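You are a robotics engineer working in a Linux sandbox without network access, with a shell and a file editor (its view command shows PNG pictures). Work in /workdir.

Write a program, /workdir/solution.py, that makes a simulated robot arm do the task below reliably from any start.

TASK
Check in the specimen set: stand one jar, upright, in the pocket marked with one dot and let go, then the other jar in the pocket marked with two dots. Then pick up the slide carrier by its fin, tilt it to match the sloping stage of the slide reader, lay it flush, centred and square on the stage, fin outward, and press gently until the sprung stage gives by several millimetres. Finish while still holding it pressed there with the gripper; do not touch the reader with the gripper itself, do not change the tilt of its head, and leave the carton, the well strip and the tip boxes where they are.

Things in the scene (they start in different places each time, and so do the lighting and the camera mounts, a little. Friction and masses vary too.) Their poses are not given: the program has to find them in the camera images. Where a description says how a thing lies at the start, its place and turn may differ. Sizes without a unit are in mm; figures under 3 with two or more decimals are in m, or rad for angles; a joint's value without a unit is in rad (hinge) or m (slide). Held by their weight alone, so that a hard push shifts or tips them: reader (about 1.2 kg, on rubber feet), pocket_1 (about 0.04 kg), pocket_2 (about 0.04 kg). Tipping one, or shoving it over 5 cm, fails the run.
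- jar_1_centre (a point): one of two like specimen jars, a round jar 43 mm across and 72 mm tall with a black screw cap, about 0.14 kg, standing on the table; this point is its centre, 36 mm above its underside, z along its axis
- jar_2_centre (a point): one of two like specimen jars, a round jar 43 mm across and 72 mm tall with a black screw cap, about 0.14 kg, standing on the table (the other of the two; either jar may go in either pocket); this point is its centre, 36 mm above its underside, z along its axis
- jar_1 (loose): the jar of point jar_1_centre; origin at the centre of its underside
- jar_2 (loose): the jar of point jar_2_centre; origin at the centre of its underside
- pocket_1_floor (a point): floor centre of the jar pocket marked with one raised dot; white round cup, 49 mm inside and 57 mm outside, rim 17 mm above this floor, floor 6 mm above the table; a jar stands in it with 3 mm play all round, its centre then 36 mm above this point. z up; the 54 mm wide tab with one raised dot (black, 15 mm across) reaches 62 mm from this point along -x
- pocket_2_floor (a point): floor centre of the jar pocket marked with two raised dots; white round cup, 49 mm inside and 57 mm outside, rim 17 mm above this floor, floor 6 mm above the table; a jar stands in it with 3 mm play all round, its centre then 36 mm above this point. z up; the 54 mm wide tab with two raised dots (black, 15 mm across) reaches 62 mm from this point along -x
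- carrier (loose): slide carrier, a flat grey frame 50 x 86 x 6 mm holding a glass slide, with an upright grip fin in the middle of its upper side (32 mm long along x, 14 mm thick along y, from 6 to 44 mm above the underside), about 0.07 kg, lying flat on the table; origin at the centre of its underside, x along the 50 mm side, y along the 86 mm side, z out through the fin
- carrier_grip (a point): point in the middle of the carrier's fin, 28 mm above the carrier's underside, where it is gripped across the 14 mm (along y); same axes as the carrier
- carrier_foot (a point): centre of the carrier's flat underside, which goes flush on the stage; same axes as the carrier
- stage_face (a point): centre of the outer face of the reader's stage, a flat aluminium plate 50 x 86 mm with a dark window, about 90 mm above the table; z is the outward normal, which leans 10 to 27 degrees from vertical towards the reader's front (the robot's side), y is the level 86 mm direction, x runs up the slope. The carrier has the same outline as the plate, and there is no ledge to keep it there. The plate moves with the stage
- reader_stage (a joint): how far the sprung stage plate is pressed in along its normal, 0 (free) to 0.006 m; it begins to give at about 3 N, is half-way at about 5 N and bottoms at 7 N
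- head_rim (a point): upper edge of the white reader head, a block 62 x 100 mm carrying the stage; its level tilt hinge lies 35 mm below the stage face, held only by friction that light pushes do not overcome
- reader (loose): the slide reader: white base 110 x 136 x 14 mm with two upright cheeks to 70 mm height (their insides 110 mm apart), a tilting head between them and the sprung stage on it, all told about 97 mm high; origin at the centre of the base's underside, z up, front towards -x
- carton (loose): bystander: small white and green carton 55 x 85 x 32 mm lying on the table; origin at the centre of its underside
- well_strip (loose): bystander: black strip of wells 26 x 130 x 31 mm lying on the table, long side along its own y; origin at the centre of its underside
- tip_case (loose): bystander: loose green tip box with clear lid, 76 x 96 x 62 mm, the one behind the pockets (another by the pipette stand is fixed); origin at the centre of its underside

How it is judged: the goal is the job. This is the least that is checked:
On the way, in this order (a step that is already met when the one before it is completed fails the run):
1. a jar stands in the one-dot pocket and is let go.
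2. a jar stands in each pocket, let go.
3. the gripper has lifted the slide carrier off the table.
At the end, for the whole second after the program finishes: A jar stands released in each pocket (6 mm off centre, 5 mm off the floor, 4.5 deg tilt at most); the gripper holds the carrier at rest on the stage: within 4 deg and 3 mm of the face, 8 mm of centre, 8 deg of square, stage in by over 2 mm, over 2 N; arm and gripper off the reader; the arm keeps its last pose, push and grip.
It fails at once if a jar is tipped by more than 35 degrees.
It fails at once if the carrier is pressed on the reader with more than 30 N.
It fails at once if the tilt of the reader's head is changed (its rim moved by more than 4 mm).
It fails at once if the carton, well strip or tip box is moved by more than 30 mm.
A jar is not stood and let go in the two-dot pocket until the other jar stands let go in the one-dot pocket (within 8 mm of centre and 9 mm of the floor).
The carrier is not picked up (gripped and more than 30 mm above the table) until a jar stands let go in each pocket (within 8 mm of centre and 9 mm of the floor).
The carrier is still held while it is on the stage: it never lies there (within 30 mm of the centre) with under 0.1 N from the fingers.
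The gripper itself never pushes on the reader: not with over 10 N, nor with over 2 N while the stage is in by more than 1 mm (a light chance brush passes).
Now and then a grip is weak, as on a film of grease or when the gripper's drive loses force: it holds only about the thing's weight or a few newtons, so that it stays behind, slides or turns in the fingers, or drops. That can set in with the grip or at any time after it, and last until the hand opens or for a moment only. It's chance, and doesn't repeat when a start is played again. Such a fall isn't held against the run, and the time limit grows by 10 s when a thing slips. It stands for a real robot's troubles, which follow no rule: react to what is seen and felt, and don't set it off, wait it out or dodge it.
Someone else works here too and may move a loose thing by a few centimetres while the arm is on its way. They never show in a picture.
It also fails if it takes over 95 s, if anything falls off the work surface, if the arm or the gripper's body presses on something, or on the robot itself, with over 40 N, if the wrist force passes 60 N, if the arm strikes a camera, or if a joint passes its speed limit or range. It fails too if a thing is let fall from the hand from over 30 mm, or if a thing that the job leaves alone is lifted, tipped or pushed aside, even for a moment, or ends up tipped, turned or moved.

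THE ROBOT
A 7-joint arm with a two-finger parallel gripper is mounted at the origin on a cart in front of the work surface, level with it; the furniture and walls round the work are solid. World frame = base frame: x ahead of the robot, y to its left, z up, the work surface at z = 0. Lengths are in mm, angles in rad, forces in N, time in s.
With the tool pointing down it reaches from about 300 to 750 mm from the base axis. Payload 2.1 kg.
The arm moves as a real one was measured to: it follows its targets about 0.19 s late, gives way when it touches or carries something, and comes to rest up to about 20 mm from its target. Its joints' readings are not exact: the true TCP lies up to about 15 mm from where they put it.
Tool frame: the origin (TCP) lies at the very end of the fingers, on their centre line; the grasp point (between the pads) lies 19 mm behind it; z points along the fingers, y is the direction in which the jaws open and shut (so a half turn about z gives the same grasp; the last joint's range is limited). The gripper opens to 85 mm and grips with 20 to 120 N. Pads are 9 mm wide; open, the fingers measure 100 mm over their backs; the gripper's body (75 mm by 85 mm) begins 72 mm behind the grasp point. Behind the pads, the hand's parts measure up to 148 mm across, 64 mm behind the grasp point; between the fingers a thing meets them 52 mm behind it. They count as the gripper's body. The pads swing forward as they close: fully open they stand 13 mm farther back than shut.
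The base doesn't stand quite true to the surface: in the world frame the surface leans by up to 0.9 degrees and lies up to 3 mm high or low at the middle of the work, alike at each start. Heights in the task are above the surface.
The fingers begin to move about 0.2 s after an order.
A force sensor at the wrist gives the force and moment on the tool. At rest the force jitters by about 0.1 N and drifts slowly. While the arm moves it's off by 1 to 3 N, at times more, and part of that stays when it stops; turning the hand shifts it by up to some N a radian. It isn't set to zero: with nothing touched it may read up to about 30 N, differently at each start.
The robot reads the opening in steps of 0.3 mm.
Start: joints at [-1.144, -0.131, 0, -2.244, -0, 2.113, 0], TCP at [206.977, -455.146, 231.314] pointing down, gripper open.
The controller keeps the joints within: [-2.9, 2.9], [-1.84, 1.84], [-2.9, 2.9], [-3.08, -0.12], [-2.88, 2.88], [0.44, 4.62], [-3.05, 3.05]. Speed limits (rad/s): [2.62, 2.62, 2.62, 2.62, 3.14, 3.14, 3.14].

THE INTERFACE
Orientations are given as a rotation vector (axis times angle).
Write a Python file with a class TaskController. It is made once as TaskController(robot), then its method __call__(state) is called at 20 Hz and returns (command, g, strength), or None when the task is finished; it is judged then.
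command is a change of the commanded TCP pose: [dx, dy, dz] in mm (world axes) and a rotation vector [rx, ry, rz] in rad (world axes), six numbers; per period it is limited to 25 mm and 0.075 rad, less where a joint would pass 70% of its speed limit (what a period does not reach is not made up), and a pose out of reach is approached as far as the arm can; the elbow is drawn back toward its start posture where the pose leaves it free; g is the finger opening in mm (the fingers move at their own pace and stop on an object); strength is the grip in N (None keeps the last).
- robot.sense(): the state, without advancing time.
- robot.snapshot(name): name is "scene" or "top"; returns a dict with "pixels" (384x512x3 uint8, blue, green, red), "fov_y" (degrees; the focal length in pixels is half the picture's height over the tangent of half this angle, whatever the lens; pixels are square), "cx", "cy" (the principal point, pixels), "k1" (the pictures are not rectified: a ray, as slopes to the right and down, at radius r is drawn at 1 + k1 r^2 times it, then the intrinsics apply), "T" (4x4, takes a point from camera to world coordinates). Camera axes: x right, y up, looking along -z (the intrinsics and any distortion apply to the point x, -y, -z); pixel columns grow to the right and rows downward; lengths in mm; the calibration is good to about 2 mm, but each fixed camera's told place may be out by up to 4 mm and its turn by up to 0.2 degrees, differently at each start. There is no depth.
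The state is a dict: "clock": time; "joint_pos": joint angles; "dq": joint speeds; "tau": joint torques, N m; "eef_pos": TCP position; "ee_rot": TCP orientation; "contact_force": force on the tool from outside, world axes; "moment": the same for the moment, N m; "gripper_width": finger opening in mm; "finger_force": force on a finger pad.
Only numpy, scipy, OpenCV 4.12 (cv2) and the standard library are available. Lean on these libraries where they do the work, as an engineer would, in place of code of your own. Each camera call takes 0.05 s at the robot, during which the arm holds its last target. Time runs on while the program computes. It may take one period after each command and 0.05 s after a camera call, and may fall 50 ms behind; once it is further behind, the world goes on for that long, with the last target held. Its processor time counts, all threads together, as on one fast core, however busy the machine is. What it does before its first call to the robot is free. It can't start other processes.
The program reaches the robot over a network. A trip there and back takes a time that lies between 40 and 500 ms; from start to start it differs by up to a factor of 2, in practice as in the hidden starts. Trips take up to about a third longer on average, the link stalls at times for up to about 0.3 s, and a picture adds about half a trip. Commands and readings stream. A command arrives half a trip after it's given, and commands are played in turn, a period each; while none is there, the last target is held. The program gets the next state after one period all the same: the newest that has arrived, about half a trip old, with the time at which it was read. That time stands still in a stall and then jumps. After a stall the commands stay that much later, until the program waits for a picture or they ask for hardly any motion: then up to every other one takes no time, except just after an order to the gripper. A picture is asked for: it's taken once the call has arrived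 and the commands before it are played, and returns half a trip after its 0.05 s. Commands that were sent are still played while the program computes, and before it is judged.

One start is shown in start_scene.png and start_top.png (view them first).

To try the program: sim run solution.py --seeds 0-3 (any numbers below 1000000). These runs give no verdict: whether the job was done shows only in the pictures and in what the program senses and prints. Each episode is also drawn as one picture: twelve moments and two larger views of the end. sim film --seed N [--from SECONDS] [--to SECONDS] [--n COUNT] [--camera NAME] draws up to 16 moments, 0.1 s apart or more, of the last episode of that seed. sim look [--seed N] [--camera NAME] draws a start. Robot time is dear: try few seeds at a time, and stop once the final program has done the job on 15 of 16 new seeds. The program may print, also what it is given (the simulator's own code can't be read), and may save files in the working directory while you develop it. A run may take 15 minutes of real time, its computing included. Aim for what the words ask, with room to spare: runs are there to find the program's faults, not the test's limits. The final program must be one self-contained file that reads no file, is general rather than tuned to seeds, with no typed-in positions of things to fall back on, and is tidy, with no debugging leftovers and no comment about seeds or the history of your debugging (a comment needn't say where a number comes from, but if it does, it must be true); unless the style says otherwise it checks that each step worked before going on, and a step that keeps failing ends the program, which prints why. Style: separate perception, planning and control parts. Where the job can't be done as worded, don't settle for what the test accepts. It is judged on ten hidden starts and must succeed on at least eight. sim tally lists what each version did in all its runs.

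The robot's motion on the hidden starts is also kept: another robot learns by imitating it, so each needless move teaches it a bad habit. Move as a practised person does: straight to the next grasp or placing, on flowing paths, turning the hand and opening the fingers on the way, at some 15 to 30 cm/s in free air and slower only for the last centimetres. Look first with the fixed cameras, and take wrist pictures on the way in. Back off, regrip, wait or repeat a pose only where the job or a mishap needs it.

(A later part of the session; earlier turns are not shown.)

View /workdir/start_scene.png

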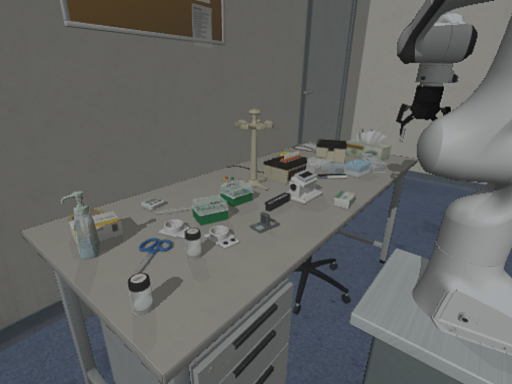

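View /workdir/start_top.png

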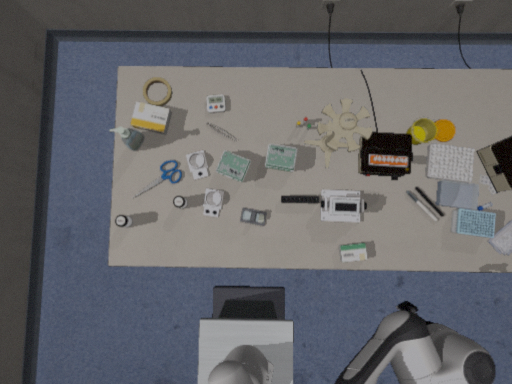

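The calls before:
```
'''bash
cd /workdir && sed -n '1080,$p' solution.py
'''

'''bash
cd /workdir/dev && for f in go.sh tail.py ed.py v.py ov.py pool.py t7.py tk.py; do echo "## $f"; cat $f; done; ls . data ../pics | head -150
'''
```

```text
            legs.append((Pose(leave, start.R), LIFT))
        arrive = np.r_[goal.p[:2], height]
        inner = nearest_on_segment(np.zeros(3), leave, arrive)
        radius, length = np.hypot(*inner[:2]), apart(leave, arrive)
        if radius < self.INNER_REACH and 60 < apart(leave, inner) < length - 60:
            partly = turn(rotvec_of(goal.R @ start.R.T) * apart(leave, inner) / length) @ start.R
            legs.append((Pose(np.r_[inner[:2] * self.INNER_REACH / radius, inner[2]], partly),
                         CRUISE))
        return legs + [(Pose(arrive, goal.R), CRUISE), (goal, LIFT)]

    @staticmethod
    def descent(start, goal, top):
        """Legs from a hover down to a grasp, lined up before the fingers pass the height `top`."""
        lined_up = min(top + 10 + 0.5 * apart(start.p, goal.p), start.p[2])
        return [(Pose(np.r_[goal.p[:2], lined_up], goal.R), 1.4 * APPROACH), (goal, APPROACH)]

    def out_of_view(self, place):
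        """A pose from which the arm hides this place from neither camera."""
        angle = bearing((0, 0), place)
        angle += 0.8 if angle < -0.35 else -0.8
        return pointing_down((370 * np.cos(angle), 370 * np.sin(angle), 220), min(angle, 0) - 0.2)


# ======================================================================================
# Control
# ======================================================================================

class ServoModel:
    """How far the arm's target has to lead the wanted pose to overcome joint friction, damping,
    inertia and the load's weight. The figures are fitted to recorded motion of this arm."""
    JOINT_STIFFNESS = np.diag([40, 30, 50, 25, 35, 25, 10.0])
    JOINT_DAMPING = np.diag([4, 6, 5, 5, 3, 2, 1.0])
    FLANGE_STIFFNESS, FLANGE_DAMPING = np.repeat([400, 15.0], 3), np.repeat([37, 2.0], 3)
    FRICTION = np.array([0.78, 1.1, 0.63, 0.82, 0.7, 0.8, 0.44])
    BIAS = np.array([-0.1, -2.0, -0.03, 0.56, 0.11, 0.0, 0.09])
    ROTOR_INERTIA = np.diag([0.3, 0.5, 0.1, 0.1, 0.06, 0.03, 0.04])
    POSTURE_PULL = np.array([0, 0.03, 0.037, 0.03, 0.03, 0.03, 0])
    FLANGE = -191.4 * UP
    SHARE, TURNOVER = 0.85, 0.0005              # of the friction; joint travel that reverses it

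    def __init__(self, joints):
        self.posture, self.joints = joints, joints
        self.speeds, self.sliding = np.zeros(7), np.zeros(7)

    def lead(self, wanted, nudge, weight):
        """Advance by a period. `nudge` is the feedback's wish for a small extra motion."""
        tcp, axes, origins = forward_kinematics(self.joints)

        def jacobian(point, joints=7):
            return np.c_[np.cross(axes, point - origins) / 1000, axes].T * (np.arange(7) < joints)

        metres = np.repeat([1e-3, 1], 3)
        at_tcp, at_flange = jacobian(tcp.p), jacobian(tcp.apply(self.FLANGE))
        inverse = np.linalg.pinv(at_tcp)
        pull = self.POSTURE_PULL * (self.posture - self.joints)
        step = pull + inverse @ (difference(wanted, tcp) * metres - at_tcp @ pull)
        speeds = step / PERIOD
        self.sliding = np.clip(self.sliding + (step + inverse @ (nudge * metres)) / self.TURNOVER,
                               -1, 1)
        lumps = (5.0, jacobian(origins[2], 3)), (2.0, jacobian(origins[4], 5)), (3.8, at_flange)
        inertia = self.ROTOR_INERTIA + sum(mass * rows[:3].T @ rows[:3] for mass, rows in lumps)
        stiffness = self.JOINT_STIFFNESS + at_flange.T * self.FLANGE_STIFFNESS @ at_flange
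        damping = self.JOINT_DAMPING + at_flange.T * self.FLANGE_DAMPING @ at_flange
        torque = self.BIAS + weight * at_tcp[2] + self.SHARE * (
            self.FRICTION * self.sliding + damping @ speeds
            + inertia @ (speeds - self.speeds) / PERIOD)
        self.joints, self.speeds = self.joints + step, speeds
        return at_tcp @ np.linalg.solve(stiffness, torque) / metres

    def stop_at(self, joints):
        self.joints, self.speeds = joints, np.zeros(7)


class Arm:
    """Turns wanted poses into commands. Its moves are generators that yield once a period.

    What the servo model leaves of the tracking error is integrated into a trim; the error is
    measured against where the hand was wanted one delay ago."""
    DELAY = 0.3
    TRIM_GAIN, TRIM_LIMIT = 1.5, np.array([20, 20, 20, 0.1, 0.1, 0.1])
    NUDGE = 2
    BUMP = 9.0

    def __init__(self, state, registration):
        self.registration = registration
        self.history = deque(maxlen=24)         # (time, wanted pose as the joints would read it)
        self.forces = deque(maxlen=9)
        self.time = state["clock"]
        self.state = state
        self.update(state)
        self.servo = ServoModel(self.joints)
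        self.wanted = self.read
        self.commanded = self.read.shifted(3.2 * UP)    # at the start it sags below its target
        self.trim, self.tare = np.zeros(6), np.zeros(6)
        self.opening, self.strength = state["gripper_width"], None
        self.held_width, self.weight = None, 0.0

    def update(self, state):
        self.fresh = state["clock"] > self.state["clock"]
        self.state = state
        self.time = max(self.time + PERIOD, state["clock"])
        self.joints = np.array(state["joint_pos"])
        self.read = Pose(np.array(state["eef_pos"]), turn(state["ee_rot"]))
        self.forces.append(np.r_[state["contact_force"], state["moment"]])

    @property
    def pose(self):
        """Where the hand truly is."""
        return self.registration.hand(self.joints)

    @property
    def aim(self):
        """Where the hand is wanted."""
        return self.wanted.moved(self._reading_error())

    def _reading_error(self):
        joints = self.servo.joints
        return difference(self.registration.hand(joints), forward_kinematics(joints)[0])

    @property
    def force(self):
        return (np.mean(list(self.forces)[-2:], axis=0) - self.tare)[:3]

    def centre_of_pressure(self, surface):
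        """Where the force's line of action passes the xy plane of the pose `surface`."""
        force, moment = (np.mean(list(self.forces)[-2:], axis=0) - self.tare).reshape(2, 3) @ surface.R
        sensor = surface.inverse().apply(self.pose.apply(ServoModel.FLANGE))
        moment = 1000 * moment + np.cross(sensor, force)
        return np.array([-moment[1], moment[0], 0]) / max(force[2], 1)

    def zero_force(self, samples=9):
        self.tare = np.median(list(self.forces)[-samples:], axis=0)

    def _tracking_error(self):
        """The error to the nearest of the poses that may be due now, and their speed."""
        times = [time for time, _ in self.history]
        due = np.searchsorted(times, self.time - self.DELAY + np.array([-0.15, 0.1]))
        errors = np.array([difference(self.history[max(i - 1, 0)][1], self.read) for i in due])
        speed = np.linalg.norm(errors[1, :3] - errors[0, :3]) / 0.25
        return np.clip(0, errors.min(0), errors.max(0)), speed

    def command(self, aim=None, touching=False):
        """One period's command. While `touching` something the arm is left to give way."""
        if aim is not None:
            self.wanted = aim.moved(-self._reading_error())
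        self.history.append((self.time, self.wanted))
        error, speed = self._tracking_error()
        gain = self.TRIM_GAIN / (1 + (speed / 110)**4) if self.fresh and not touching else 0
        nudge = gain * PERIOD * error
        self.trim = np.clip(self.trim + nudge, -self.TRIM_LIMIT, self.TRIM_LIMIT)
        lead = self.servo.lead(self.wanted, self.NUDGE * nudge, self.weight)
        change = difference(self.wanted.moved(lead + self.trim), self.commanded)
        change /= max(1, np.linalg.norm(change[:3]) / 23, np.linalg.norm(change[3:]) / 0.072)
        self.commanded = self.commanded.moved(change)
        return change, self.opening, self.strength

    def halt(self):
        """Give up the rest of a move and stay where the hand is."""
        self.wanted = self.read
        self.servo.stop_at(self.joints)
        self.history.clear()

    def _check_grip(self):
        if self.held_width and self.state["gripper_width"] < self.held_width - 7:
            self.held_width, self.weight = None, 0.0
            raise Mishap("the load slipped from the fingers")

    def brake(self):
        """Bring a move that was broken off smoothly to rest."""
        if len(self.history) > 1:
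            pace = difference(self.history[-1][1], self.history[-2][1])
            for share in (0.8, 0.6, 0.4, 0.2):
                yield self.command(self.aim.moved(share * pace))

    def wait(self, seconds):
        for _ in range(round(seconds / PERIOD)):
            self._check_grip()
            yield self.command()

    def move(self, legs, rounding=0.6, bump=BUMP):
        """Follow (pose, speed) legs, and stop if the force changes by more than `bump`."""
        self.zero_force()
        for pose in timed_path(self.aim, legs, rounding):
            self._check_grip()
            self._check_force(bump)
            yield self.command(pose)

    def _check_force(self, bump):
        if np.linalg.norm(self.force) > bump:
            self.halt()
            raise Mishap("the hand met something on its way")

    def close_in(self, goal, across, along, patience=1.5, bump=BUMP):
        """Hold the aim until the hand is this near it, across the fingers and along them."""
        for _ in range(round(patience / PERIOD)):
            error = (self.pose.p - goal.p) @ goal.R
            if np.hypot(*error[:2]) < across and abs(error[2]) < along:
                return
            self._check_grip()
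            self._check_force(bump)
            yield self.command(goal)

    def touch_down(self, goal, normal, gate, force, beyond):
        """Lower the load towards `goal` until it is borne with `force`, lining it up before it
        is nearer than `gate`. Returns how far short of the goal the hand then is."""
        offset = difference(self.aim, goal)
        gap, speed, elapsed, lined_up = offset[:3] @ normal, 0.0, 0.0, False
        offset[:3] -= gap * normal
        lining = 0.2 + max(np.linalg.norm(offset[:3]) / 60, np.linalg.norm(offset[3:]) / 0.5)
        while gap > -beyond:
            if elapsed < self.DELAY:            # the readings still show the arm at rest
                self.zero_force(1 + round(elapsed / PERIOD))
            self._check_grip()
            error = self.pose.p - goal.p
            if self.force @ normal > force:
                return error @ normal
            self._check_force(self.BUMP)
            elapsed += PERIOD
            share = min(elapsed / lining, 1)
            lined_up |= share == 1 and (np.linalg.norm(np.cross(error, normal)) < 1.4
                                        or elapsed > lining + 1.5)
            limit = np.clip(CREEP + 4 * gap, CREEP, 45)
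            if not lined_up:
                limit = np.clip((gap - gate) / max(lining + 0.3 - elapsed, 0.15), 0, limit)
            speed = min(speed + 12, limit)
            gap -= speed * PERIOD
            aim = goal.moved(offset * (1 + np.cos(np.pi * share)) / 2).shifted(gap * normal)
            yield self.command(aim, touching=gap < -2)
        raise Mishap("the load met nothing where it should have")

    def press(self, normal, force, patience=6.0):
        """Push against `normal` until the force has come to rest near `force`."""
        aim, steady = self.aim, 0
        for _ in range(round(patience / PERIOD)):
            self._check_grip()
            lack = force - self.force @ normal
            steady = steady + self.fresh if abs(lack) < 0.8 else 0
            if steady >= 6:
                return
            aim = aim.shifted(-normal * np.clip(3.5 * lack, -CREEP, CREEP) * PERIOD * self.fresh)
            yield self.command(aim, touching=True)
        raise Mishap("the pressing force does not settle")

    def grip(self, width, strength):
        """Close on a thing of about this width. True if it is firmly held."""
        self.opening, self.strength = 0.0, strength
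        for _ in range(round(1.5 / PERIOD)):
            yield self.command(touching=self.state["finger_force"] > 1)
            found = self.state["gripper_width"]
            if found < width - 6:
                break
            if self.state["finger_force"] > 0.5 * strength and found < width + 3:
                self.held_width = found
                return True
        return False

    def release(self, opening):
        """Open the fingers, and return once they have begun to part."""
        before = self.state["gripper_width"]
        self.opening, self.held_width, self.weight = opening, None, 0.0
        for _ in range(round(1.5 / PERIOD)):
            if self.state["gripper_width"] > min(before + 2, opening - 1):
                return
            yield self.command(touching=True)
        raise Mishap("the fingers do not open")


# ======================================================================================
# The job
# ======================================================================================

class Load:
    """A thing in the hand."""

    def __init__(self, thing, joints, registration):
        self.thing, self.kind = thing, thing.kind
        self.joints, self.registration = joints, registration
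        self.slipped_to = None

    @property
    def in_hand(self):
        """Its pose in the tool frame: as it was gripped, unless it has been seen to slip."""
        if self.slipped_to is not None:
            return self.slipped_to
        relative = self.registration.hand(self.joints).inverse() @ self.thing.pose
        lean = turn((0, -np.arcsin(relative.R[0, 2]), 0))
        return Pose(relative.p * (1, 0, 1), lean @ FLIP)    # the jaws centre and square it


class Job:
    TRIES = 5
    PRESS_FORCE, STAGE_GIVE = 6.3, 2.5

    def __init__(self, robot):
        self.robot = robot
        self.seen = Perception(robot)
        self.plan = Planner(self.seen)
        self.arm = Arm(robot.sense(), self.seen.registration)
        self.load = None
        self.dropped = {}                       # thing: where it left the hand
        self.felt_offset = np.zeros(3)          # of the pocket, from meeting its rim

    def run(self):
        """Do whichever step is due until the job is done or one step has failed too often."""
        self.seen.survey()
        self.arm.update(self.robot.sense())
        failures, troubled = Counter(), False
        while True:
            pocket = next((p for p in self.seen.pockets if p not in self.seen.filled), None)
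            try:
                if troubled:
                    yield from self.recover(pocket)
                elif not self.load:
                    yield from self.pick(self.plan.next_jar(self.arm.aim) if pocket
                                         else self.seen.carrier)
                elif pocket:
                    yield from self.stand_jar(pocket)
                else:
                    yield from self.press_carrier()
                    return
                troubled = False
            except Mishap as mishap:
                failures[pocket] += 1
                if failures[pocket] >= self.TRIES:
                    raise
                print(f"Trying again: {mishap}.")
                troubled = True

    def look(self):
        yield from self.arm.wait(0.1)
        self.seen.look(self.load)
        if self.load:
            self.load.slipped_to = self.seen.find_in_hand(self.load) or self.load.slipped_to

    def look_from_aside(self, thing):
        """Get the arm out of the way and search the whole table for a thing."""
        place = self.dropped.get(thing, thing.place)
        aside = self.plan.out_of_view(place)
        yield from self.arm.move(self.plan.transit(self.arm.aim, aside, hanging=60))
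        yield from self.look()
        self.seen.find_anywhere(thing)
        self.arm.update(self.robot.sense())

    def check_place(self, thing):
        """From the pose above a thing, see where it is now. False if the arm had to leave."""
        yield from self.look()
        for jar in self.seen.jars:
            if jar not in (thing, self.seen.held) and self.seen.in_view(jar):
                self.seen.find_again(jar)
        if not self.seen.find_again(thing):
            yield from self.look_from_aside(thing)
            return False
        self.arm.update(self.robot.sense())
        return True

    def approach(self, thing, route, commands):
        """Travel `route()` to above a thing by means of `commands`, and check its place."""
        yield from commands(route())
        if not (yield from self.check_place(thing)):
            yield from commands(route())

    def pick(self, thing):
        arm, plan, grasp = self.arm, self.plan, GRASPS[thing.kind]

        def route():
            hover = plan.grasp(thing, arm.aim, False).shifted((grasp.hover - grasp.height) * UP)
            return plan.transit(arm.aim, hover, thing, rise=self.clear_height(hover))

        def reach(legs):
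            for command in arm.move(legs):
                yield command
                if arm.pose.p[2] > 85 or apart(arm.pose.p, thing.place) < 20:
                    arm.opening = grasp.opening

        yield from self.approach(thing, route, reach)
        self.check_pockets()
        goal = plan.grasp(thing, arm.aim, True)
        yield from arm.move(plan.descent(arm.aim, goal, thing.kind.height), 0.4, bump=5)
        yield from arm.close_in(goal, 2, 6, bump=5)
        if not (yield from arm.grip(grasp.width, GRIP_FORCE)):
            raise Mishap(f"the fingers did not get hold of the {thing.kind.name}")
        self.load = Load(thing, arm.joints, self.seen.registration)
        self.seen.held, arm.weight = thing, grasp.weight

    def clear_height(self, goal):
        """How high the empty hand has to rise before it makes for `goal`."""
        aim = self.arm.aim.p
        return 108 if aim[2] < 85 and apart(aim, goal.p) > 25 else 0

    def check_pockets(self):
        for pocket in self.seen.filled:
            if self.seen.jar_stands_in(pocket) is False:
                jar = self.seen.filled.pop(pocket)
                self.seen.jars.append(jar)
                self.dropped[jar] = pocket.place
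                raise Mishap(f"no jar stands in the {pocket.kind.name}")

    def carry(self, legs):
        """Move with the load. If the grip slackens while lifting, set it back and grip anew."""
        arm = self.arm
        start, lifting = arm.aim, arm.aim.p[2] < GRASPS[self.load.kind].height + 3
        for command in arm.move(legs):
            yield command
            if (lifting and apart(arm.pose.p, start.p) < 15
                    and 0.5 < arm.state["finger_force"] < 0.4 * GRIP_FORCE):
                yield from arm.brake()
                above = Pose(np.r_[start.p[:2], arm.aim.p[2]], start.R)
                yield from arm.move([(above, LIFT), (start, APPROACH)], 0.4)
                yield from arm.close_in(start, 3, 3)
                yield from arm.release(GRASPS[self.load.kind].opening)
                raise Mishap("the grip lost its force")

    def stand_jar(self, pocket):
        arm, plan, load = self.arm, self.plan, self.load

        def route():
            goal = plan.jar_in_pocket(pocket, arm.aim, load.in_hand)
            hover = goal.shifted((JAR_HOVER - POCKET_FLOOR) * UP)
            return plan.transit(arm.aim, hover, pocket, load.in_hand.p[2], JAR_RADIUS + 5)

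        yield from self.approach(pocket, route, self.carry)
        goal = plan.jar_in_pocket(pocket, arm.aim, load.in_hand).shifted(self.felt_offset)
        depth = POCKET_RIM - POCKET_FLOOR
        short = yield from arm.touch_down(goal, UP, depth + 3, 2.3, 45)
        if short > 0.55 * depth:
            contact = arm.centre_of_pressure(Pose((arm.pose @ load.in_hand).p, np.eye(3)))
            self.felt_offset -= 2.5 * contact / max(np.linalg.norm(contact), 10)
            raise Mishap("the jar came down on the pocket's rim")
        yield from arm.release(GRASPS[JAR].opening)
        self.seen.fill(pocket, load.thing)
        self.load, self.felt_offset = None, np.zeros(3)

    def press_carrier(self):
        arm, plan, load = self.arm, self.plan, self.load

        def route():
            stage = plan.stage()
            hover = (stage @ load.in_hand.inverse()).shifted(STAGE_HOVER * stage.R[:, 2])
            return plan.transit(arm.aim, hover, None, load.in_hand.p[2] + 10, 50)

        yield from self.approach(self.seen.reader, route, self.carry)
        stage = plan.stage()
        goal, normal = stage @ load.in_hand.inverse(), stage.R[:, 2]
        short = yield from arm.touch_down(goal, normal, 10, 2.0, 35)
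        if short > 6:
            raise Mishap("the carrier met the reader too early")
        yield from arm.press(normal, self.PRESS_FORCE)
        if short - (arm.pose.p - goal.p) @ normal < self.STAGE_GIVE:
            raise Mishap("the stage does not give")

    def recover(self, pocket):
        """Get clear after a mishap, and find whatever has left the hand."""
        arm, seen = self.arm, self.seen
        if self.load and not arm.held_width:
            self.dropped[self.load.thing] = arm.pose.p
            self.load = seen.held = None
        yield from arm.brake()
        if self.load:
            yield from arm.move([(arm.aim.shifted(-25 * arm.aim.R[:, 2]), APPROACH)], 0.3, np.inf)
            return
        grasp = GRASPS[JAR if pocket else CARRIER]
        yield from arm.release(grasp.opening)
        rise = max(grasp.hover + 10 - arm.aim.p[2], 0)
        yield from arm.move([(arm.aim.shifted(rise * UP), LIFT)], 0.4, np.inf)
        for thing, place in list(self.dropped.items()):
            yield from self.look()
            if pocket and apart(place, pocket.place) < 40 and seen.jar_stands_in(pocket):
                seen.fill(pocket, thing)
            elif not seen.find_again(thing, dropped_at=place):
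                yield from self.look_from_aside(thing)
            self.dropped.pop(thing, None)
            arm.update(self.robot.sense())


class TaskController:
    def __init__(self, robot):
        self.robot, self.job, self.steps = robot, None, None

    def __call__(self, state):
        if self.job is None:
            self.job = Job(self.robot)
            self.steps = self.job.run()
        else:
            self.job.arm.update(state)
        try:
            return next(self.steps, None)
        except Mishap as mishap:
            print(f"Giving up: {mishap}.")
            return None
```

```text
## go.sh
#!/bin/bash
cd /workdir; cat solution.py dev/tail.py $2 > dev/logged.py
sim run dev/logged.py --seeds $1 > /tmp/out.txt; cat /tmp/out.txt >> dev/all.log
awk '/^seed.*:/{s=$2; sub(":","",s)} /KEY/{print "mv data/run_"$2".pkl data/r"s".pkl"}' /tmp/out.txt | sh
cat /tmp/out.txt
## tail.py

# ---- development logging ----
import pickle as _pk, time as _tm, sys as _sys
np.set_printoptions(suppress=True, legacy='1.25', precision=1, linewidth=200)
_L=dict(ticks=[],shots=[],ev=[]); _J=[None]
def _now(): return _L['ticks'][-1]['st']['clock'] if _L['ticks'] else 0
def _say(*a): print('%5.1f'%_now(),*a)
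class _Rb:
    def __init__(s,r): s.r=r
    def sense(s): return s.r.sense()
    def snapshot(s,n):
        d=s.r.snapshot(n); _L['shots'].append(dict(name=n,shot=d,st=s.r.sense(),k=len(_L['ticks']))); return d
def _wrapf(cls,name,post):
    f=getattr(cls,name)
    def g(s,*a,**k):
        pre=a[0].place if a and isinstance(a[0],Thing) else None
        t=_tm.process_time(); r=f(s,*a,**k); post(s,a,r,_tm.process_time()-t,pre); return r
    setattr(cls,name,g)
def _p1(s,a,r,t,pre):
    th=a[0]; d=th.place-pre
    if r and np.hypot(*d[:2])<1: return
    _L['ev'].append(('again',len(_L['shots'])-1,th.kind.name,th.place,s.registration.mean))
    _say('  again',th.kind.name,r,th.place[:2],'MOVED' if np.hypot(*d[:2])>3 else 'd',d[:2],np.degrees(d[2:3]),'score %.2f view %.2f cpu %.2f'%(s.scene.best_shift(th.kind.at(th.place),th.shades,1)[0],s.scene.share_in_view(th.kind.at(th.place)),t))
_wrapf(Perception,'find_again',_p1)
def _p2(s,a,r,t,pre):
    h=a[0].in_hand; _L['ev'].append(('inhand',len(_L['shots'])-1,a[0].kind.name,tuple(h),tuple(s.hand),a[0].thing.shades,s.registration.mean))
    _say('  inhand',h.p,'same' if r is None else ('SLIP',r.p-h.p,np.degrees(rotvec_of(r.R@h.R.T))[1].round(1).item()),s.__dict__.pop('dbg',''),'cpu %.2f'%t)
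_wrapf(Perception,'find_in_hand',_p2)
_U=[None]
_ou=Registration.update
def _upd(s,rows,z,noise):
    m=s.mean.copy(); r=_ou(s,rows,z,noise); _U[0]=(z,r); _L['ev'].append(('kf',rows,z+rows@m,noise,r,len(_L['shots'])-1))
    if not r: _say('  KF REJECT',z)
    return r
Registration.update=_upd
def _p3(s,a,r,t,pre):
    v=s.registration.hand_sensitivity(a[0])[:3,18:]@a[1]
    _say('hand',*((_U[0][0][:3]@s.scene.camera.pose.R,np.degrees(_U[0][0][3:])) if _U[0] else ('NOHAND',)),'v',v,'cpu %.2f'%t); _U[0]=None
_wrapf(Perception,'_register_hand',_p3)
def _wrapg(cls,name,post):
    f=getattr(cls,name)
    def g(s,*a,**k):
        t=_now(); r=yield from f(s,*a,**k); post(s,a,r,_now()-t); return r
    g.__name__=name; setattr(cls,name,g)
_wrapg(Arm,'close_in',lambda s,a,r,t:_say('  close_in %.2fs'%t,s.pose.p-a[0].p,np.degrees(rotvec_of(s.pose.R@a[0].R.T))))
_wrapg(Arm,'grip',lambda s,a,r,t:_say('  grip',r,'%.2fs w %.1f ff %.1f'%(t,s.state['gripper_width'],s.state['finger_force']),s.force@s.pose.R))
_wrapg(Arm,'touch_down',lambda s,a,r,t:_say('  touch %.2fs'%t,r is not None,(s.pose.p-a[0].p)@a[0].R@FLIP,'F',s.force))
_wrapg(Arm,'press',lambda s,a,r,t:_say('  press %.2fs'%t,'tilt %.1f'%np.degrees(_J[0].seen.reader.place[3]),'F',s.force@s.pose.R,'M',1000*(np.mean(s.forces,axis=0)-s.tare)[3:]@s.pose.R,'cop',s.centre_of_pressure(_J[0].plan.stage()),'pose',(lambda e:(e.p,np.degrees(rotvec_of(e.R))))(_J[0].plan.stage().inverse()@s.pose@_J[0].load.in_hand)))
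_TC=TaskController
class TaskController(_TC):
    def __init__(s,r): super().__init__(_Rb(r))
    def __call__(s,st):
        try: c=super().__call__(st)
        except Exception:
            import traceback; print(traceback.format_exc()); c=None
        _J[0]=s.job; a=s.job.arm; g=s.steps; ph=[]
        while g is not None and hasattr(g,'gi_code'): ph.append(g.gi_code.co_name); g=g.gi_yieldfrom
        _L['ticks'].append(dict(st=st,wanted=tuple(a.wanted),cmd=tuple(a.commanded),trim=a.trim,F=a.force,ph='/'.join(p for p in ph[1:] if p!='g'),g=a.opening,t=a.time,true=tuple(a.pose)))
        if c is None or st['clock']>93:
            key='%.3f'%_L['shots'][0]['shot']['T'][0][3]; print('KEY',key); _pk.dump(_L,open('data/run_%s.pkl'%key,'wb')); return None
        return c
## ed.py
class Ed:
    def __enter__(e): e.s=open('/workdir/solution.py').read(); return e
    def __call__(e,a,b):
        assert e.s.count(a)==1,(e.s.count(a),a); e.s=e.s.replace(a,b)
    def between(e,a,b,t):
        assert e.s.count(a)==1,a; i=e.s.index(a); j=e.s.index(b,i) if b else len(e.s); e.s=e.s[:i]+t+e.s[j:]
    def __exit__(e,t,*_):
        if t is None: open('/workdir/solution.py','w').write(e.s)
## v.py
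import sys; sys.path.insert(0,'..')
from solution import *; import u,time,glob,pickle
np.set_printoptions(suppress=True,linewidth=200,precision=2)
class Rb:
    def __init__(s,d): s.d=d
    def snapshot(s,n): return s.d[n]
def show(pic,parts,size=320):
    win=pic.camera.window(parts,6); C=pic.camera.render(parts,win); use=(C.sum(2)>.004)&(pic.clear[win]>0); bg,col,r,w=pic._explain(win,C,use)
    img=pic.colour[win]; p=img.copy(); p[use]-=r.reshape(-1,3); o=[]
    for a in((img/2.1)**.45*255,(p.clip(0)/2.1)**.45*255*np.where(pic.clear[win][...,None]>0,1,(.5,.5,1.3)),128+160*(img-p)):
        n=max(a.shape[:2]); b=np.zeros((n,n,3),np.uint8); b[:a.shape[0],:a.shape[1]]=np.clip(a,0,255); o.append(cv2.resize(b,(size,size),interpolation=cv2.INTER_CUBIC))
    return np.hstack(o)
class Replay:
    def __init__(s,i): s.L=pickle.load(open('../data/r%s.pkl'%i,'rb')); s.k=-1
    def snapshot(s,n):
        s.k+=1; assert s.L['shots'][s.k]['name']==n; return s.L['shots'][s.k]['shot']
    def sense(s): return s.L['shots'][s.k]['st']
## ov.py
from v import *
ims=[]
for a in sys.argv[1:]:
    i,k=map(int,a.split(':')); R=Replay(i); P=Perception(R); P.survey(); J=P.jars; P.jars=[]; ev={e[1]:e for e in R.L['ev'] if e[0]=='inhand'}
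    while R.k<k:
        if R.L['shots'][R.k+1]['name']=='top': R.k+=1
        else: P.look()
    im=cv2.resize(cv2.convertScaleAbs(R.L['shots'][k]['shot']['pixels'],alpha=1.4),None,fx=9,fy=9,interpolation=cv2.INTER_CUBIC)
    parts=sum([[p.kind.at(p.place)[j] for j in(2,3,-2,-3)] for p in P.pockets],[])+[placed(hand_outline(round(R.sense()['gripper_width'],1)),P.hand)[j] for j in(-2,-3)]
    if k in ev: parts+=placed(JAR.parts[:1]+JAR.outline if ev[k][2]=='jar' else CARRIER.parts[:2],P.hand@Pose(*ev[k][3]))
    for p in parts: cv2.polylines(im,[cv2.convexHull(np.int32((P.scene.camera.project(p[1])+.5)*9))],True,(0,0,255))
    ims.append(u.crop(im,*(9*P.scene.camera.project(P.hand.p-22*UP)),299,660))
cv2.imwrite('/tmp/a.png',u.mont(ims,3))
## pool.py
from v import *
from multiprocessing import Pool
import solution
def one(i):
    R=Replay(i); ms=[]; ou=Registration.update; ctx={}
    oh,op=Registration.hand_sensitivity,Registration.pair_sensitivity
    def hs(s,j): ctx['p']=s.hand(j).apply(HAND_MIDDLE); ctx['R']=s.hand(j).R; return oh(s,j)
    def ps(s,p): ctx['p']=p; return op(s,p)
    def upd(s,rows,z,n):
        p=ctx['p']; X=np.zeros((len(z),7))
        def lens(c):
            l=(p-c.pose.p)@c.pose.R; r2=(l[0]**2+l[1]**2)/l[2]**2; d=c.pose.R[:,:2]@l[:2]; return np.c_[d,d*r2]
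        sc,tp=s.cameras['scene'],s.cameras['top']
        if len(z)==6:
            ray=p-sc.pose.p; X[:3,0:2]=lens(sc); X[:3,4]=ray; X[:3,5]=ray*(ray@ctx['R'][:,1])**2/(ray@ray); X[:3,6]=ray*(R.sense()['gripper_width']<50)
        else:
            lv=lambda c:np.c_[np.eye(2),-(p-c.pose.p)[:2]/(p-c.pose.p)[2]]
            X[:,0:2]=-lv(sc)@lens(sc); X[:,2:4]=lv(tp)@lens(tp)
        ms.append((rows,z+rows@(s.mean-m0),n,X)); return ou(s,rows,z,n)
    Registration.update,Registration.hand_sensitivity,Registration.pair_sensitivity=upd,hs,ps
    P=Perception(R); m0=P.registration.mean.copy(); C=P.registration.cov.copy(); C[:18,:18]-=np.tile(np.diag(Registration.BASE_SPREAD**2),(3,3)); C[18:,18:]=0; P.survey(); P.jars=[]
    while R.k+1<len(R.L['shots']):
        if R.L['shots'][R.k+1]['name']=='top': R.k+=1
        else: P.look()
    Registration.update,Registration.hand_sensitivity,Registration.pair_sensitivity=ou,oh,op
    return np.vstack([m[0] for m in ms]),np.hstack([m[1] for m in ms]),block_diag(*[m[2] for m in ms]),np.vstack([m[3] for m in ms]),C,[len(m[1]) for m in ms],P.scene.camera.told,P.top.camera.told
D=Pool(4).map(one,eval(sys.argv[1]))
S=np.zeros((25,10)); S[:18,:3]=np.tile(np.eye(6)[:,2:5],(3,1)); S[18:,3:]=np.eye(7)
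for name,ex in(('none',[1e-7]*11),('all',[.005,.01,.005,.01,.005,.01,.005,.003,.003,.003,.003]),('f',[.005,1e-7,.005,1e-7,.005,.01,1e-7,.003,.003,.003,.003])):
  for js in(0,.02,.05):
    sig=np.r_[2,.003,.003,[.005]*7,ex]; A=np.diag(sig**-2.); b=0; c=0; n=0; ld=0
    for H,z,N,X,C,_,st,tt in D:
        C=C.copy(); C[18:,18:]=np.eye(7)*np.radians(js)**2
        rot=lambda t,sl:H[:,sl]@carry_twist(Registration.PIVOT-t.p)[:,3:]@t.R[:,:2]
        G=np.c_[H@S,X,rot(st,np.s_[0:6]),rot(tt,np.s_[6:12])]; W=np.linalg.inv(H@C@H.T+N); A=A+G.T@W@G; b=b+G.T@W@z; c+=z@W@z; n+=len(z); ld-=np.linalg.slogdet(W)[1]
    x=np.linalg.solve(A,b); sd=np.sqrt(np.diag(np.linalg.inv(A))); print(name,js,'chi0 %.0f chi %.0f n %d nll %.0f'%(c,c-b@x,n,c-b@x+ld))
    if js==0:
        for y in(x,sd): print('   ',y[:3]*[1,1e3,1e3],np.degrees(y[3:10]),y[10:]*1e3)
## t7.py
from v import *
np.set_printoptions(precision=1)
O=[]
for i in eval(sys.argv[1]):
    R=Replay(i); P=Perception(R); P.survey(); P.jars=[]; out={}; held={}; ev={e[1]:e for e in R.L['ev'] if e[0]=='inhand' and e[2]=='jar'}
    while R.k+1<len(R.L['shots']):
        if R.L['shots'][R.k+1]['name']=='top': R.k+=1; continue
        P.look()
        if R.k in ev:
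            ih=Pose(*ev[R.k][3]); P._hide_for(P.hand.p); b=P.hand@ih
            f=P.scene.fit(lambda x:placed(JAR.parts,b.shifted(P.scene.camera.pose.R[:,:2]@x)),np.zeros(2),(1,1)); P.in_front.append(placed(JAR.outline,b))
            held.setdefault(int(np.argmin([apart(p.place,b.p) for p in P.pockets])),f.x); continue
        for k,p in enumerate(P.pockets):
            m=lambda x:placed(JAR.parts,p.pose.shifted(np.r_[x,6])); P._hide_for(p.place,p)
            if P.scene.best_shift(m([0,0]),JAR.shades,2)[0]>.6 and P.scene.share_in_view(m([0,0]))>.9: out[k]=P.scene.fit(m,np.zeros(2),(1,1)).x
    for k in out: print(i,k,P.pockets[k].place[:2],'jar-pocket',out[k],'held cam xy',held.get(k)); O.append(np.r_[out[k],held[k]])
print(np.mean(O,0),np.std(O,0))
## tk.py
from v import *
np.set_printoptions(precision=1)
L=pickle.load(open('../data/r%s.pkl'%sys.argv[1],'rb')); a,b=map(float,sys.argv[2:4]); n=int(sys.argv[4]) if len(sys.argv)>4 else 2
for t in L['ticks'][::n]:
    s=t['st']
    if a<=s['clock']<=b: print('%.2f %.2f'%(s['clock'],t['t']),t['ph'][-22:],t['true'][0],'e',s['eef_pos']-t['wanted'][0],'trim',t['trim'][:3],'F',t['F'],'g %.0f %.1f ff %.1f'%(t['g'],s['gripper_width'],s['finger_force']))
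.:
all.log
caldim.py
calhand.py
det.pkl
det.py
ed.py
eng.py
go.sh
grab.py
hand.py
id0.py
id1.py
id2.py
id3.py
kin.py
logged.py
mod.py
ov.py
part1.py
plant.py
pool.py
probe.py
rock.py
sh.py
t1.py
t2.py
t3.py
t4.py
t5.py
t6.py
t7.py
tail.py
tc.py
tk.py
u.py
v.py

../pics:
film_22_0.png
film_22_1.png
film_49_0.png
film_49_1.png
film_49_2.png
film_53_0.png
film_53_1.png
film_53_2.png
film_53_3.png
film_55_1.png
film_55_2.png
film_56_11.png
film_57_11.png
film_63_4.png
film_63_5.png
film_63_6.png
film_63_7.png
film_63_8.png
film_63_9.png
film_64_11.png
film_71_10.png
film_71_4.png
film_71_5.png
film_71_6.png
film_71_7.png
film_71_8.png
film_71_9.png
look_1.png
look_2.png
ls: cannot access 'data': No such file or directory
```

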